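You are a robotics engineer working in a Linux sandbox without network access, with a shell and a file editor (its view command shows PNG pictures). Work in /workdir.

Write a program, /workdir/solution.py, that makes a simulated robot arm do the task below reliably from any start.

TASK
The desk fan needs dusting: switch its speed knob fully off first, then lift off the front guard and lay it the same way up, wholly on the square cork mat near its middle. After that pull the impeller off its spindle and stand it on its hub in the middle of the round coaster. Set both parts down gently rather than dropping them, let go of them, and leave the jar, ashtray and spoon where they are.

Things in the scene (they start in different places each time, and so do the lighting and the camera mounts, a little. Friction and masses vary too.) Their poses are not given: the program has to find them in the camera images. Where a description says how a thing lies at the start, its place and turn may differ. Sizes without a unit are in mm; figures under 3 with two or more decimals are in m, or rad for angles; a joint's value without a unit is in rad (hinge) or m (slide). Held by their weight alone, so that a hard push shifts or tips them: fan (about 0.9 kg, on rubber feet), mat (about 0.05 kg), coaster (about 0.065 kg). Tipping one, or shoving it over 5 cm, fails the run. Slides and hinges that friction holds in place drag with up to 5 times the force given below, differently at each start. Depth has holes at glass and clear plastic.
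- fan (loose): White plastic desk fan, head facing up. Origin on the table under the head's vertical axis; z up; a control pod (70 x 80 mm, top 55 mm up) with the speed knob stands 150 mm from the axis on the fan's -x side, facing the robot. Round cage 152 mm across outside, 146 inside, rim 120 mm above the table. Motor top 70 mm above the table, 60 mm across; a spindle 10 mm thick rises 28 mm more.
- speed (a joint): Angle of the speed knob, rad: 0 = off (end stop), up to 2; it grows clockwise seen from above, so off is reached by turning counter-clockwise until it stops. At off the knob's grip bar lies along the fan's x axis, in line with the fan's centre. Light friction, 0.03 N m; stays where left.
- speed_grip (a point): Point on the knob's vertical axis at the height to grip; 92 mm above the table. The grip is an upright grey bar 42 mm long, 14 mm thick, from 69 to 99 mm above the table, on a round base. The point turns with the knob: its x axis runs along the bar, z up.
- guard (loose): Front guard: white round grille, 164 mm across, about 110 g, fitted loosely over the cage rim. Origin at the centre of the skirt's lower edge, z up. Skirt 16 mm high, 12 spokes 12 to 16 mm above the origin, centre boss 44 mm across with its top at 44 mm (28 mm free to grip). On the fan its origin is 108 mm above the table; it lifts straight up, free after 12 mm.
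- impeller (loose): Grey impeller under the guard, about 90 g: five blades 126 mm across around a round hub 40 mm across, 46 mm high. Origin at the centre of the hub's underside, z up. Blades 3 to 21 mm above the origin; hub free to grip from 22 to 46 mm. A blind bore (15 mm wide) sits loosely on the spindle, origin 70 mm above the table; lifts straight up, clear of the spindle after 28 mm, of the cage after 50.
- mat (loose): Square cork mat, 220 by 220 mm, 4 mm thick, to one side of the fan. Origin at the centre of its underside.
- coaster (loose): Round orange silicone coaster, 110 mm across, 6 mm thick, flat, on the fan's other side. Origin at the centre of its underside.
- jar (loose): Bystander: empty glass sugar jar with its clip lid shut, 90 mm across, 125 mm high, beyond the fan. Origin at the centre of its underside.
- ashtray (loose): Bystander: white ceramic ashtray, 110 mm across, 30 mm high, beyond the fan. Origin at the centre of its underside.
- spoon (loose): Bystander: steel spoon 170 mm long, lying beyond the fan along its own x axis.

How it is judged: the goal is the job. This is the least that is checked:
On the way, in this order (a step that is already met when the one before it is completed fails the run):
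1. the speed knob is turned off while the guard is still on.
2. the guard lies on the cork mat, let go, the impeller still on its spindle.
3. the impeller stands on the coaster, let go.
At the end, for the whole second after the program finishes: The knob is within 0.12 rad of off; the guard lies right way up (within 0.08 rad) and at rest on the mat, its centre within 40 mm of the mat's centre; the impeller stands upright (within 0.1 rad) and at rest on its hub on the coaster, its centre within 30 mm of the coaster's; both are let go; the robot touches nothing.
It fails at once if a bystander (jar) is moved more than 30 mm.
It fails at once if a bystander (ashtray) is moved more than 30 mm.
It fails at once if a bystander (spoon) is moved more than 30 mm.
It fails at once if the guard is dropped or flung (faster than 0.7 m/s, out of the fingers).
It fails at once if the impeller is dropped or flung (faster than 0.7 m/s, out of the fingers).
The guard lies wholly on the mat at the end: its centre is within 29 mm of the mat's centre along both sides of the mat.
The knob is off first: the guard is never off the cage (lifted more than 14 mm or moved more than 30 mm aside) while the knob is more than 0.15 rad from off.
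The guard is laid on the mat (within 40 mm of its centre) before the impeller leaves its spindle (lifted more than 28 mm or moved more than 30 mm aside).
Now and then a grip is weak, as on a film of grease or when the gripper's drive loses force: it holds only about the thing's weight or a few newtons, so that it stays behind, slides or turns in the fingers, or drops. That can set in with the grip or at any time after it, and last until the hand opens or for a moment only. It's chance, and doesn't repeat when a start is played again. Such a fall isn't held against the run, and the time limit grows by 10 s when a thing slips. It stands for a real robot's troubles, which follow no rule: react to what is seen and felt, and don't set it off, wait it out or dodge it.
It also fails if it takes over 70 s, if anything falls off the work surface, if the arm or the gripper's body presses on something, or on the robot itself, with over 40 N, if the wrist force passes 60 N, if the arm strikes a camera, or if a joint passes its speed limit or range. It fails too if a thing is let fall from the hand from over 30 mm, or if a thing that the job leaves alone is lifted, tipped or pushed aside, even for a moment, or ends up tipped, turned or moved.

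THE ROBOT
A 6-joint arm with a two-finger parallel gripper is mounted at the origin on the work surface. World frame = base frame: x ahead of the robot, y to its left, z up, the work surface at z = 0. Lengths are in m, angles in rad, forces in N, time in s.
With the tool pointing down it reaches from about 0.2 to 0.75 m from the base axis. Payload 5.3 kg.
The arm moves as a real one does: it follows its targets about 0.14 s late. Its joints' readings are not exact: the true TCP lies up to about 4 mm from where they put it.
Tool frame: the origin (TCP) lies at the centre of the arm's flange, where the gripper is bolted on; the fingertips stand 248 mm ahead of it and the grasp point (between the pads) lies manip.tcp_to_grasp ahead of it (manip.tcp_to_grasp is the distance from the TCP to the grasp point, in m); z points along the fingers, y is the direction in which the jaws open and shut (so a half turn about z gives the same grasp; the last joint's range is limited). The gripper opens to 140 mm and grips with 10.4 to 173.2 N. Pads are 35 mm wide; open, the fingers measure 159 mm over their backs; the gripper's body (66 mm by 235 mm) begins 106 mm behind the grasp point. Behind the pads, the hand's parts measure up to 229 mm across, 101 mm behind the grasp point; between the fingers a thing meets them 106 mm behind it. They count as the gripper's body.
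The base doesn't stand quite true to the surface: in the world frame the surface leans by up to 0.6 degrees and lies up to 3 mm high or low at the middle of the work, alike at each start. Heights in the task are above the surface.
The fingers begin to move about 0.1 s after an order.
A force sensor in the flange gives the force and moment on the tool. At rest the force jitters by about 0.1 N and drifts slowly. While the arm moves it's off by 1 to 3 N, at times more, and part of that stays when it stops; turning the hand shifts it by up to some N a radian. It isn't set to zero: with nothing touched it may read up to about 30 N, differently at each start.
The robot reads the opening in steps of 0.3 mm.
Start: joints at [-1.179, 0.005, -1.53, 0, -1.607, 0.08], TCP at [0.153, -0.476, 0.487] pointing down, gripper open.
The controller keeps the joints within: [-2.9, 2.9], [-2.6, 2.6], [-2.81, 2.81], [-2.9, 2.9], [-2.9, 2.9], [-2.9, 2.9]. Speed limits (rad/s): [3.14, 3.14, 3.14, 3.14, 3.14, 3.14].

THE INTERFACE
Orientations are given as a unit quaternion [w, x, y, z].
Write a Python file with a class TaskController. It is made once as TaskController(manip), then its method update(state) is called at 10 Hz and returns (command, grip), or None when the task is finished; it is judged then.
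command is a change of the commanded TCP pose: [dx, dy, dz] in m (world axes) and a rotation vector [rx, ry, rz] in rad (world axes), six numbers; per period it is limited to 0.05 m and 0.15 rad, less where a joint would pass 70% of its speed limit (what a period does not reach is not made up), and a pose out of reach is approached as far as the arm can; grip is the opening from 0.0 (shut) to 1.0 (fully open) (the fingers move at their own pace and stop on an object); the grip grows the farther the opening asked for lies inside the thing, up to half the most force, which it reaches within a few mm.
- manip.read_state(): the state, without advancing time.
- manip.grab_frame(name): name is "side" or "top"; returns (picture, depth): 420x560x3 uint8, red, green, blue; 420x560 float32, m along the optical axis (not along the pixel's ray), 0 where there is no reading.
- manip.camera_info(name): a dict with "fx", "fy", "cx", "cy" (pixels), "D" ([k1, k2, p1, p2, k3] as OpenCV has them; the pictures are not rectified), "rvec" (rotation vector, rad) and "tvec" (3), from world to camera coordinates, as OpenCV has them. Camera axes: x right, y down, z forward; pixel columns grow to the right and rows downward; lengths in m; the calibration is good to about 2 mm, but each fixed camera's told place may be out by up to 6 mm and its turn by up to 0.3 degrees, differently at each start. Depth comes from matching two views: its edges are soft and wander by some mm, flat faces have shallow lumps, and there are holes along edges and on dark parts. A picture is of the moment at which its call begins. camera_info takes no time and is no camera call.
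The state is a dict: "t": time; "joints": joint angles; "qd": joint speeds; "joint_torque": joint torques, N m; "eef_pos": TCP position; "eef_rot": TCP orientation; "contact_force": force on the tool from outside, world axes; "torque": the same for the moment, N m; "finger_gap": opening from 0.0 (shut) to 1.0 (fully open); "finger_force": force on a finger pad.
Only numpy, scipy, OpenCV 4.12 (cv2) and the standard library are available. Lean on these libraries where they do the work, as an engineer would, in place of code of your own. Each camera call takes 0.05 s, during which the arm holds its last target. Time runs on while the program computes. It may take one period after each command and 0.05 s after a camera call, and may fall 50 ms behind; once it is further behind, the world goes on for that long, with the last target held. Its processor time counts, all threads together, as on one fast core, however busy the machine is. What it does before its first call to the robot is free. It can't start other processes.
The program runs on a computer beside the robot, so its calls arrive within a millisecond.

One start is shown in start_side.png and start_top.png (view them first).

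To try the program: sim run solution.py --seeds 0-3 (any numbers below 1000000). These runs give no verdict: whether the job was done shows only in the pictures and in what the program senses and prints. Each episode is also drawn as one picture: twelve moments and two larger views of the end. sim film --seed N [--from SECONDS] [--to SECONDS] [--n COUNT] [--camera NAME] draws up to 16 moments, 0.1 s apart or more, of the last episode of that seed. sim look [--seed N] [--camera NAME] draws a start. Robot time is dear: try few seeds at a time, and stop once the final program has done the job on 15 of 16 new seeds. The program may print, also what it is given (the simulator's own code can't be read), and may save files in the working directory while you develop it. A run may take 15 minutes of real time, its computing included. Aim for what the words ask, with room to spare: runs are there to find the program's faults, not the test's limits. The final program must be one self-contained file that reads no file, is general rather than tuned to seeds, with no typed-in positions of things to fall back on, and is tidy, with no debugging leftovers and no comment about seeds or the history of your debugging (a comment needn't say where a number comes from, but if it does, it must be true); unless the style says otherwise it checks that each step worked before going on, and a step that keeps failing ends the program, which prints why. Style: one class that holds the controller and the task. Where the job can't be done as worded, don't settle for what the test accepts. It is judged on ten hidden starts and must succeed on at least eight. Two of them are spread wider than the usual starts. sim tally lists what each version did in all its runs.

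```bash
cd /workdir; ls -la; sim --help; nproc; python3 -V
```

View /workdir/start_side.png

View /workdir/start_top.png

```text
total 560
drwxr-xr-x  3 agent agent   4096 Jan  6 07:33 .
drwxr-xr-x 23 root  root    4096 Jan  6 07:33 ..
drwxr-xr-x  2 agent agent   4096 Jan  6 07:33 pics
-rw-r--r--  1 agent agent 275421 Jan  1  1970 start_side.png
-rw-r--r--  1 agent agent 279116 Jan  1  1970 start_top.png
usage: sim [-h] {run,look,film,tally} ...

positional arguments:
  {run,look,film,tally}

options:
  -h, --help            show this help message and exit
4
Python 3.13.15
```

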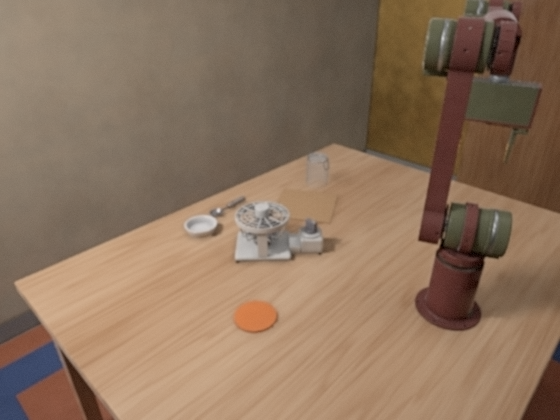

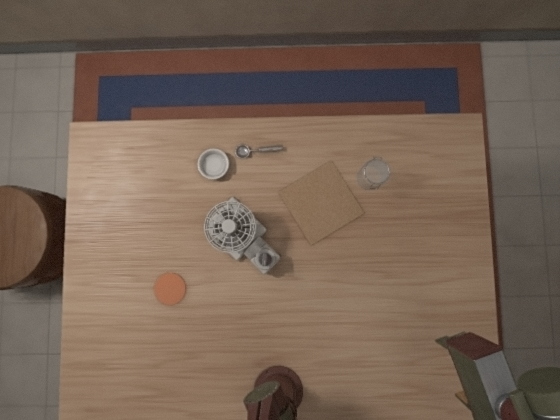

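```bash
cd /workdir; sim run --help; sim look --help; sim film --help; sim tally; ls pics; python3 -c "import matplotlib; print('mpl')"; pip list 2>/dev/null
```

```bash
cd /workdir; mkdir -p data; cat > probe.py <<'E'
import numpy as np, pickle, time, os
class TaskController:
    def __init__(s, manip):
        s.m=manip
        print([a for a in dir(manip) if not a.startswith('_')], manip.tcp_to_grasp)
    def update(s,state):
        d={'state':state}
        for c in ('top','side'):
            d[c]=[s.m.grab_frame(c) for _ in range(4)]
            d[c+'_info']=s.m.camera_info(c)
        print(state, d['top_info'], d['side_info'])
        pickle.dump(d,open('/workdir/data/p_%d.pkl'%time.time_ns(),'wb'))
        return None
E
time sim run probe.py --seeds 0-5; ls data pics
```

```text
usage: sim run [-h] [--seeds SEEDS] [--film] program

positional arguments:
  program

options:
  -h, --help     show this help message and exit
  --seeds SEEDS
  --film
usage: sim look [-h] [--seed SEED] [--camera CAMERA]

options:
  -h, --help       show this help message and exit
  --seed SEED
  --camera CAMERA
usage: sim film [-h] [--seed SEED] [--from START] [--to STOP] [--n N]
                [--camera CAMERA]

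options:
  -h, --help       show this help message and exit
  --seed SEED
  --from START
  --to STOP
  --n N
  --camera CAMERA
no runs yet
Traceback (most recent call last):
  File "<string>", line 1, in <module>
    import matplotlib; print('mpl')
    ^^^^^^^^^^^^^^^^^
ModuleNotFoundError: No module named 'matplotlib'
```

```text
seed 0: ran (1.7 s)
  peaks (forces smoothed over 0.04 s; joint_speed as a share of its limit): {'wrist_N': 0.05, 'joint_speed': 0.0}
  printed:
    ['Unreachable', 'camera_info', 'grab_frame', 'read_state', 'tcp_to_grasp'] 0.2365
    {'t': 0.0, 'joints': array([-1.17880571e+00,  5.59902247e-03, -1.53023448e+00,  1.61189791e-04,
           -1.60669920e+00,  8.01915082e-02]), 'qd': array([ 0.00089976, -0.00045157, -0.00172529, -0.00052675, -0.00129351,
            0.00011205]), 'joint_torque': array([ 1.42182385e-01, -2.85955678e+01,  3.43204860e+01, -1.59541182e+00,
           -1.16476187e-02,  3.87115024e-03]), 'eef_pos': array([ 0.15341656, -0.47585636,  0.48603472]), 'eef_rot': array([-3.14092224e-04,  8.08324387e-01, -5.88737172e-01, -3.58823981e-04]), 'contact_force': array([  6.58685935,  12.69496942, -21.26630739]), 'torque': array([ 0.42645639, -0.01753708,  0.12219942]), 'finger_force': 0.0, 'finger_gap': 0.9992373485388454} {'fx': 352.59462235985666, 'fy': 352.59462235985666, 'cx': 278.60016591452046, 'cy': 211.59914148156273, 'D': array([-0.01518225,  0.        ,  0.        ,  0.        ,  0.        ]), 'rvec': array([ 2.16645121, -2.18172797,  0.11403415]), 'tvec': array([-0.02205894,  0.60736615,  1.17393277])} {'fx': 423.86570914969764, 'fy': 423.86570914969764, 'cx': 284.9284906960551, 'cy': 205.06333862673063, 'D': array([-0.02221326,  0.        ,  0.        ,  0.        ,  0.        ]), 'rvec': array([ 0.89890526, -2.24111573,  1.36898071]), 'tvec': array([0.42098164, 0.28210933, 1.09620432])}
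seed 1: ran (1.7 s)
  peaks (forces smoothed over 0.04 s; joint_speed as a share of its limit): {'wrist_N': 0.05, 'joint_speed': 0.0}
  printed:
    ['Unreachable', 'camera_info', 'grab_frame', 'read_state', 'tcp_to_grasp'] 0.2365
    {'t': 0.0, 'joints': array([-1.17880176e+00,  5.60264384e-03, -1.53023999e+00,  1.57256483e-04,
           -1.60669808e+00,  8.02019601e-02]), 'qd': array([-1.43058645e-04,  2.83544922e-04, -1.50287528e-03,  3.80986650e-05,
            1.60832258e-03,  1.42784885e-03]), 'joint_torque': array([ 1.44244939e-01, -2.86080400e+01,  3.43251935e+01, -1.59399932e+00,
           -1.13730335e-03,  8.92384306e-03]), 'eef_pos': array([ 0.15341783, -0.47585616,  0.4860304 ]), 'eef_rot': array([-3.14505868e-04,  8.08322431e-01, -5.88739855e-01, -3.63270690e-04]), 'contact_force': array([  1.90016789, -12.07751192,  -5.48313116]), 'torque': array([ 0.03546064, -0.00361051,  0.02848678]), 'finger_force': 0.0, 'finger_gap': 0.9992373485388454} {'fx': 352.59462235985666, 'fy': 352.59462235985666, 'cx': 278.60016591452046, 'cy': 211.59914148156273, 'D': array([-0.01518225,  0.        ,  0.        ,  0.        ,  0.        ]), 'rvec': array([ 2.14530465, -2.18868003,  0.11940878]), 'tvec': array([5.31198152e-04, 6.03346078e-01, 1.19105819e+00])} {'fx': 423.86570914969764, 'fy': 423.86570914969764, 'cx': 284.9284906960551, 'cy': 205.06333862673063, 'D': array([-0.02221326,  0.        ,  0.        ,  0.        ,  0.        ]), 'rvec': array([ 0.84867887, -2.2548091 ,  1.34652444]), 'tvec': array([0.43835932, 0.26491954, 1.11558049])}
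seed 2: ran (1.7 s)
  peaks (forces smoothed over 0.04 s; joint_speed as a share of its limit): {'wrist_N': 0.05, 'joint_speed': 0.0}
  printed:
    ['Unreachable', 'camera_info', 'grab_frame', 'read_state', 'tcp_to_grasp'] 0.2365
    {'t': 0.0, 'joints': array([-1.17879644e+00,  5.60277910e-03, -1.53023745e+00,  1.60821301e-04,
           -1.60670238e+00,  8.02051303e-02]), 'qd': array([-0.00033111, -0.00065797,  0.00074382,  0.00064495,  0.00087763,
           -0.00099678]), 'joint_torque': array([ 1.42216554e-01, -2.86164240e+01,  3.43201143e+01, -1.59560143e+00,
           -1.07845808e-02, -6.78465758e-03]), 'eef_pos': array([ 0.15342084, -0.47585479,  0.4860314 ]), 'eef_rot': array([-3.16517710e-04,  8.08323100e-01, -5.88738935e-01, -3.63149285e-04]), 'contact_force': array([ -0.4921693 ,  -4.62281589, -18.24352426]), 'torque': array([ 0.09689988, -0.27660728,  0.06827974]), 'finger_force': 0.0, 'finger_gap': 0.9992373485388454} {'fx': 352.59462235985666, 'fy': 352.59462235985666, 'cx': 278.60016591452046, 'cy': 211.59914148156273, 'D': array([-0.01518225,  0.        ,  0.        ,  0.        ,  0.        ]), 'rvec': array([ 2.1999866 , -2.16462422,  0.14482179]), 'tvec': array([-0.03559305,  0.60926878,  1.19756733])} {'fx': 423.86570914969764, 'fy': 423.86570914969764, 'cx': 284.9284906960551, 'cy': 205.06333862673063, 'D': array([-0.02221326,  0.        ,  0.        ,  0.        ,  0.        ]), 'rvec': array([ 0.88552745, -2.25083376,  1.35417788]), 'tvec': array([0.43390654, 0.29098093, 1.13003066])}
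seed 3: ran (1.7 s)
  peaks (forces smoothed over 0.04 s; joint_speed as a share of its limit): {'wrist_N': 0.05, 'joint_speed': 0.0}
  printed:
    ['Unreachable', 'camera_info', 'grab_frame', 'read_state', 'tcp_to_grasp'] 0.2365
    {'t': 0.0, 'joints': array([-1.17880027e+00,  5.60206810e-03, -1.53024139e+00,  1.60372239e-04,
           -1.60669277e+00,  8.01998780e-02]), 'qd': array([-5.79455545e-04,  7.71172207e-04, -5.01106649e-05,  9.45131640e-04,
           -3.34018558e-04, -6.42652986e-04]), 'joint_torque': array([ 1.34255935e-01, -2.86305099e+01,  3.43179716e+01, -1.58493072e+00,
           -6.29631325e-03, -1.29733659e-03]), 'eef_pos': array([ 0.15341929, -0.47585627,  0.48602982]), 'eef_rot': array([-3.14662074e-04,  8.08323515e-01, -5.88738369e-01, -3.60543531e-04]), 'contact_force': array([ 5.98450358, -0.02870428,  0.54981175]), 'torque': array([-0.00922569, -0.07621382,  0.05256102]), 'finger_force': 0.0, 'finger_gap': 0.9992373485388454} {'fx': 352.59462235985666, 'fy': 352.59462235985666, 'cx': 278.60016591452046, 'cy': 211.59914148156273, 'D': array([-0.01518225,  0.        ,  0.        ,  0.        ,  0.        ]), 'rvec': array([ 2.20699039, -2.15637386,  0.07393694]), 'tvec': array([-0.01341724,  0.58598   ,  1.21580327])} {'fx': 423.86570914969764, 'fy': 423.86570914969764, 'cx': 284.9284906960551, 'cy': 205.06333862673063, 'D': array([-0.02221326,  0.        ,  0.        ,  0.        ,  0.        ]), 'rvec': array([ 0.87383435, -2.23016254,  1.39593079]), 'tvec': array([0.41273361, 0.29013238, 1.12243144])}
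seed 4: ran (1.7 s)
  peaks (forces smoothed over 0.04 s; joint_speed as a share of its limit): {'wrist_N': 0.05, 'joint_speed': 0.0}
  printed:
    ['Unreachable', 'camera_info', 'grab_frame', 'read_state', 'tcp_to_grasp'] 0.2365
    {'t': 0.0, 'joints': array([-1.17880083e+00,  5.60281021e-03, -1.53023856e+00,  1.63540715e-04,
           -1.60669726e+00,  8.01996087e-02]), 'qd': array([-1.91429320e-05,  3.74807901e-04, -6.44071344e-04, -5.72262130e-04,
           -7.32128825e-04,  4.70765825e-04]), 'joint_torque': array([ 1.40557822e-01, -2.86238037e+01,  3.43179290e+01, -1.59182962e+00,
           -1.92906312e-02, -5.13814770e-03]), 'eef_pos': array([ 0.15341949, -0.47585598,  0.48603068]), 'eef_rot': array([-3.16640424e-04,  8.08323463e-01, -5.88738438e-01, -3.60742511e-04]), 'contact_force': array([-14.88881804,  -1.24104862,  -4.50607083]), 'torque': array([-0.06754111,  0.41065518,  0.11893343]), 'finger_force': 0.0, 'finger_gap': 0.9992373485388454} {'fx': 352.59462235985666, 'fy': 352.59462235985666, 'cx': 278.60016591452046, 'cy': 211.59914148156273, 'D': array([-0.01518225,  0.        ,  0.        ,  0.        ,  0.        ]), 'rvec': array([ 2.17143984, -2.14686304,  0.10770158]), 'tvec': array([-0.01303256,  0.60810224,  1.19275538])} {'fx': 423.86570914969764, 'fy': 423.86570914969764, 'cx': 284.9284906960551, 'cy': 205.06333862673063, 'D': array([-0.02221326,  0.        ,  0.        ,  0.        ,  0.        ]), 'rvec': array([ 0.87115865, -2.27520797,  1.3495326 ]), 'tvec': array([0.41175844, 0.28407391, 1.10542119])}
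seed 5: ran (1.7 s)
  peaks (forces smoothed over 0.04 s; joint_speed as a share of its limit): {'wrist_N': 0.05, 'joint_speed': 0.0}
  printed:
    ['Unreachable', 'camera_info', 'grab_frame', 'read_state', 'tcp_to_grasp'] 0.2365
    {'t': 0.0, 'joints': array([-1.17879998e+00,  5.59862024e-03, -1.53023959e+00,  1.54346238e-04,
           -1.60669651e+00,  8.01946435e-02]), 'qd': array([ 5.55437758e-04,  1.60922182e-03, -9.50331590e-04, -1.24507981e-03,
            4.28652151e-04,  8.83443898e-05]), 'joint_torque': array([ 1.41498624e-01, -2.86412359e+01,  3.43084023e+01, -1.58744579e+00,
           -2.18434080e-02,  4.49472481e-03]), 'eef_pos': array([ 0.15341797, -0.47585553,  0.48603276]), 'eef_rot': array([-3.11701180e-04,  8.08325081e-01, -5.88736219e-01, -3.61471804e-04]), 'contact_force': array([  2.91959349, -14.93712349,  -2.91539673]), 'torque': array([-1.01788016, -0.10976336, -0.46270273]), 'finger_force': 0.0, 'finger_gap': 0.9992373485388454} {'fx': 352.59462235985666, 'fy': 352.59462235985666, 'cx': 278.60016591452046, 'cy': 211.59914148156273, 'D': array([-0.01518225,  0.        ,  0.        ,  0.        ,  0.        ]), 'rvec': array([ 2.16735011, -2.20035959,  0.12659562]), 'tvec': array([-0.01444259,  0.59549632,  1.18945727])} {'fx': 423.86570914969764, 'fy': 423.86570914969764, 'cx': 284.9284906960551, 'cy': 205.06333862673063, 'D': array([-0.02221326,  0.        ,  0.        ,  0.        ,  0.        ]), 'rvec': array([ 0.84135003, -2.23823785,  1.35660694]), 'tvec': array([0.43049625, 0.28138003, 1.11966896])}
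6 run
data:
p_1799220818469903429.pkl
p_1799220818490952430.pkl
p_1799220818492280792.pkl
p_1799220818494318965.pkl
p_1799220822497529230.pkl
p_1799220822554636945.pkl

pics:

real	0m9.427s
user	0m0.020s
sys	0m0.008s
```

```bash
cd /workdir; cat > viz.py <<'E'
import numpy as np, cv2, pickle, glob
def cloud(dep,info):
    K=np.array([[info['fx'],0,info['cx']],[0,info['fy'],info['cy']],[0,0,1]])
    u,v=np.meshgrid(np.arange(560),np.arange(420))
    n=cv2.undistortPoints(np.stack([u,v],-1).reshape(-1,1,2).astype(np.float32),K,info['D']).reshape(420,560,2)
    P=np.dstack([n*dep[...,None],dep])
    R=cv2.Rodrigues(info['rvec'])[0]
    return (P-info['tvec'])@R
if __name__=='__main__':
  rows=[]
  for f in sorted(glob.glob('data/p_*'))[:6]:
    d=pickle.load(open(f,'rb'))
    im=np.mean([x[0] for x in d['top']],0).astype(np.uint8)
    D=np.array([x[1] for x in d['top']]); dep=D.sum(0)/np.maximum((D>0).sum(0),1)
    P=cloud(dep,d['top_info'])
    z=P[...,2]
    a=cv2.applyColorMap(np.clip(z/0.16*255,0,255).astype(np.uint8),cv2.COLORMAP_TURBO)
    b=cv2.applyColorMap(np.clip((z+.01)/0.025*255,0,255).astype(np.uint8),cv2.COLORMAP_TURBO)
    rows.append(np.hstack([x[110:370,100:460] for x in (im[...,::-1],a,b)]))
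    print(np.std(D[:,330:350,150:200],0).mean(), z[330:350,150:200].std(), -cv2.Rodrigues(d['top_info']['rvec'])[0].T@d['top_info']['tvec'], -cv2.Rodrigues(d['side_info']['rvec'])[0].T@d['side_info']['tvec'])
  cv2.imwrite('a.png',cv2.resize(np.vstack(rows[:3]),None,fx=1.6,fy=1.6));cv2.imwrite('b.png',cv2.resize(np.vstack(rows[3:]),None,fx=1.6,fy=1.6))
E
python3 viz.py
```

View /workdir/a.png

View /workdir/b.png

```text
0.010722861 0.00187676333872649 [ 0.48911963 -0.01803315  1.22798012] [-0.2545965   0.91207893  0.74951169]
0.01033383 0.002333221331188471 [0.48311901 0.0096044  1.25425141] [-0.258652    0.9304897   0.78562213]
0.01529505 0.0019612422428842806 [ 0.4961514  -0.00718999  1.25519411] [-0.27504811  0.93593609  0.75016688]
0.015669305 0.001775053360197306 [ 0.47167443 -0.00737282  1.24904574] [-0.25498825  0.9264678   0.76387138]
0.008345663 0.0019625622470281026 [ 0.47274036 -0.02046149  1.25248611] [-0.23931296  0.89938543  0.77848198]
0.009893996 0.0022674929239229124 [0.4816018  0.00443287 1.24002948] [-0.27194731  0.92317963  0.7693792 ]
```

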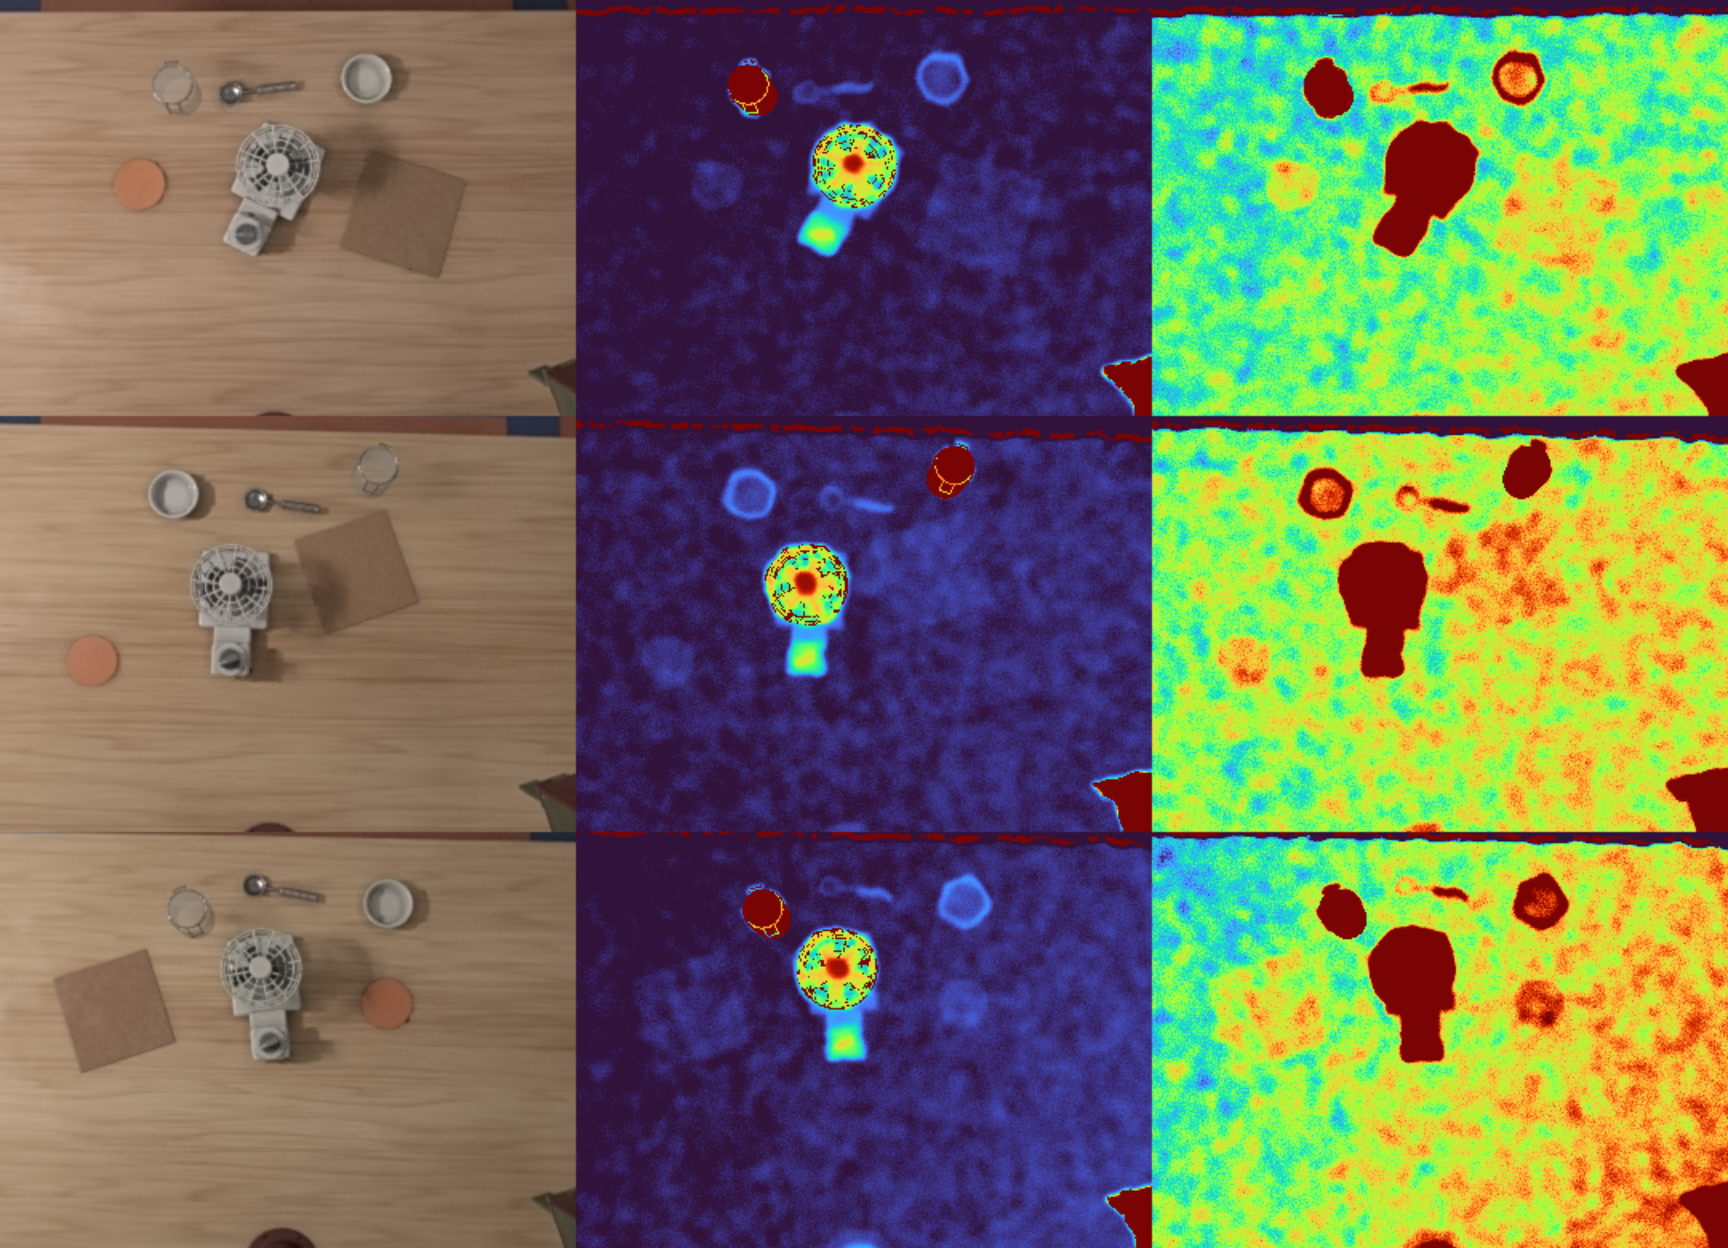

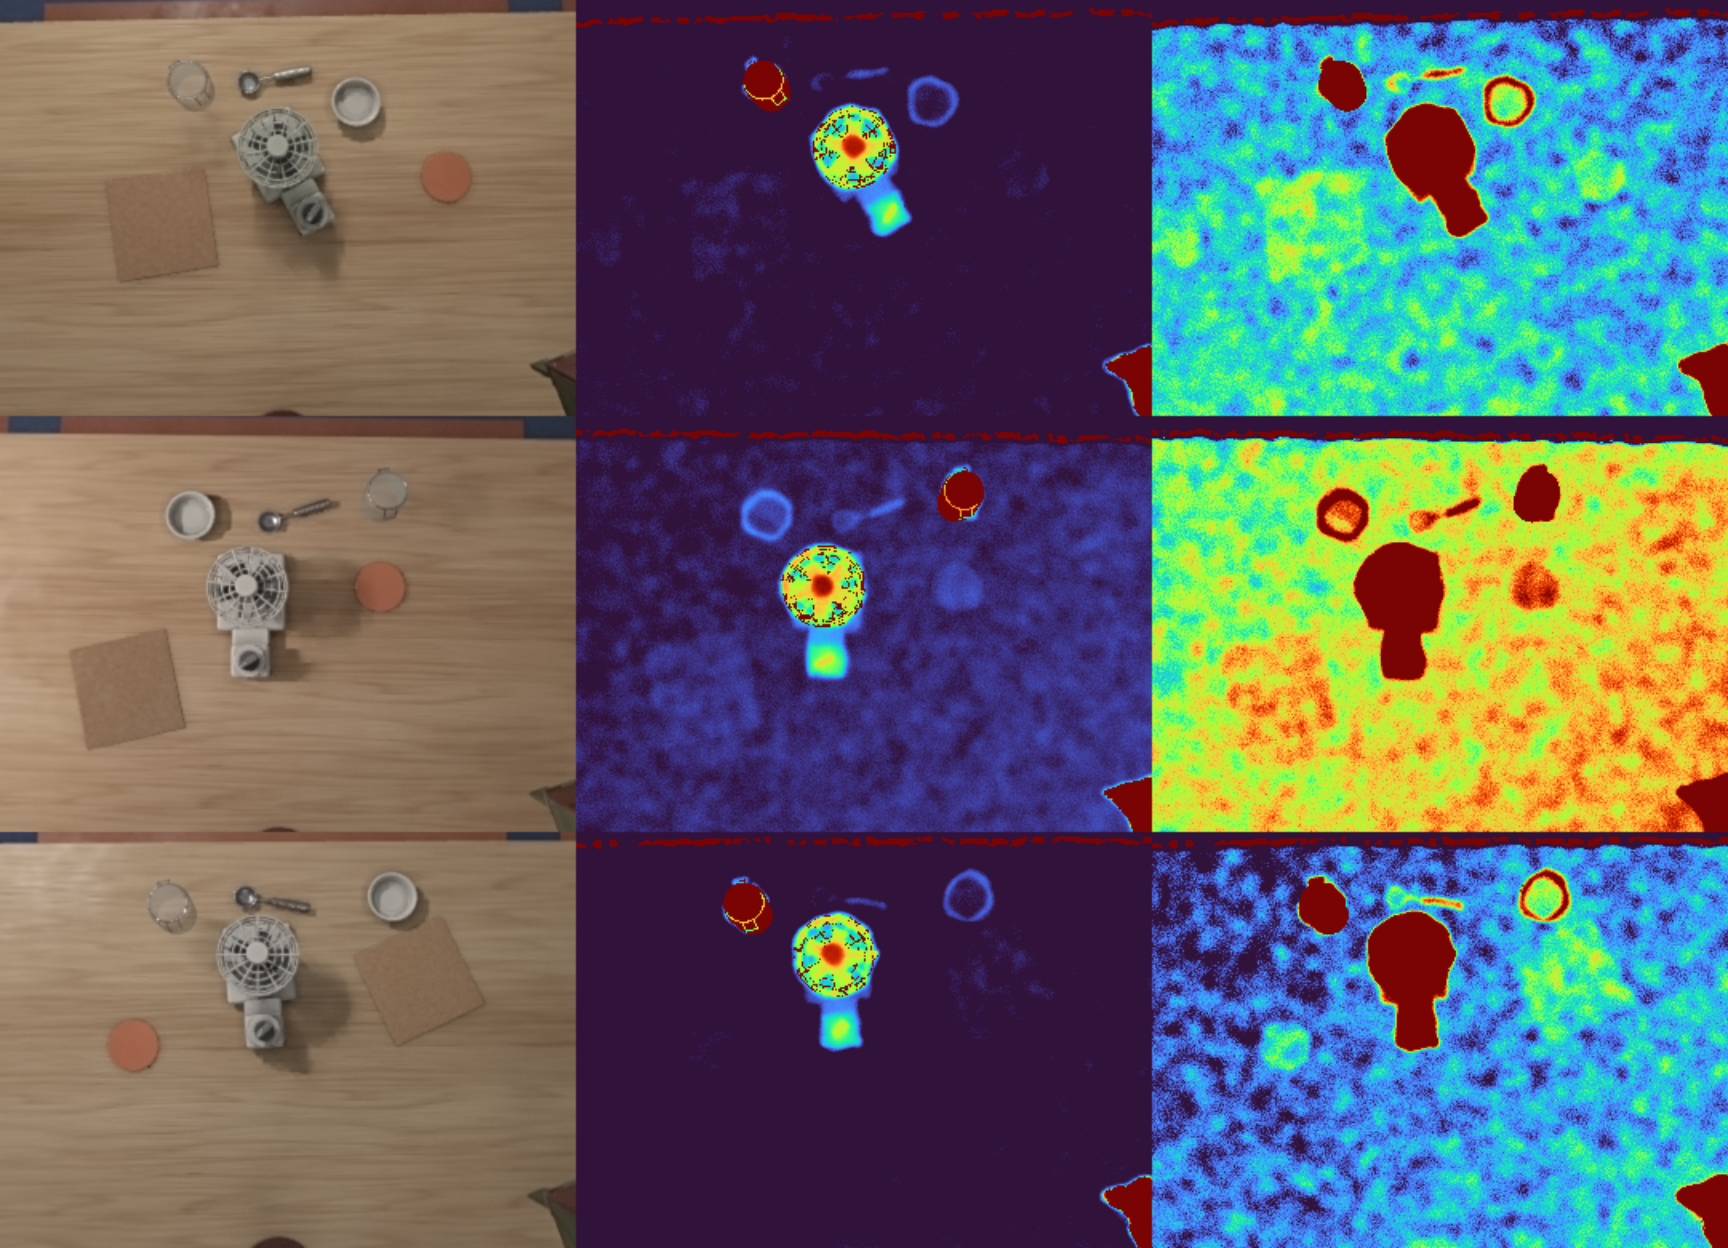

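```bash
cd /workdir; cat > viz2.py <<'E'
from viz import *
def ortho(im,info,c,z,half,res):
    g=np.arange(-half,half+1e-9,res); X,Y=np.meshgrid(c[0]-g,c[1]-g,indexing='ij')
    P=np.stack([X,Y,np.full_like(X,z)],-1).reshape(-1,3)
    K=np.array([[info['fx'],0,info['cx']],[0,info['fy'],info['cy']],[0,0,1]])
    uv=cv2.projectPoints(P,info['rvec'],info['tvec'],K,info['D'])[0].reshape(*X.shape,2).astype(np.float32)
    return cv2.remap(im,uv,None,cv2.INTER_CUBIC)
rows=[]
for f in sorted(glob.glob('data/p_*'))[:6]:
    d=pickle.load(open(f,'rb'))
    im=np.mean([x[0] for x in d['top']],0).astype(np.uint8); ims=np.mean([x[0] for x in d['side']],0).astype(np.uint8)
    D=np.array([x[1] for x in d['top']]); dep=D.sum(0)/np.maximum((D>0).sum(0),1)
    P=cloud(dep,d['top_info'])
    m=(dep>0)&(P[...,2]>.135)&(P[...,2]<.17)&(P[...,0]>.3)&(abs(P[...,1])<.3)
    c=np.median(P[m],0); 
    r=np.hypot(*(P[...,:2]-c[:2]).transpose(2,0,1))
    k=np.median(P[(dep>0)&(r>.12)&(r<.18)&(P[...,2]>.075)&(P[...,0]<c[0])],0)
    print(c,k)
    z=cv2.applyColorMap(np.clip((P[...,2]-.04)/0.07*255,0,255).astype(np.uint8),cv2.COLORMAP_TURBO)
    rows.append(np.vstack([ortho(im[...,::-1]*1,d['top_info'],c,.152,.1,.2/279),ortho(im[...,::-1]*1,d['top_info'],k,.099,.06,.12/279),ortho(z,d['top_info'],k,.099,.06,.12/279),ortho(ims[...,::-1]*1,d['side_info'],k,.099,.06,.12/279),ortho(ims[...,::-1]*1,d['side_info'],c,.152,.1,.2/279)]))
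cv2.imwrite('a.png',np.hstack(rows))
E
python3 viz2.py
```

View /workdir/a.png

```text
[ 0.59492277 -0.00825702  0.15073818] [0.45892928 0.05681525 0.08671694]
[0.58779388 0.08891092 0.1522047 ] [0.43915137 0.08991811 0.08613542]
[0.63079136 0.04980199 0.15000154] [0.48013397 0.0353104  0.08632438]
[0.62466111 0.00576183 0.14762367] [ 0.49267384 -0.06638437  0.08499412]
[0.58228274 0.07147296 0.15179934] [0.4321464  0.06762284 0.08496412]
[0.66814735 0.0363408  0.1457359 ] [0.52035431 0.02372602 0.08323683]
```

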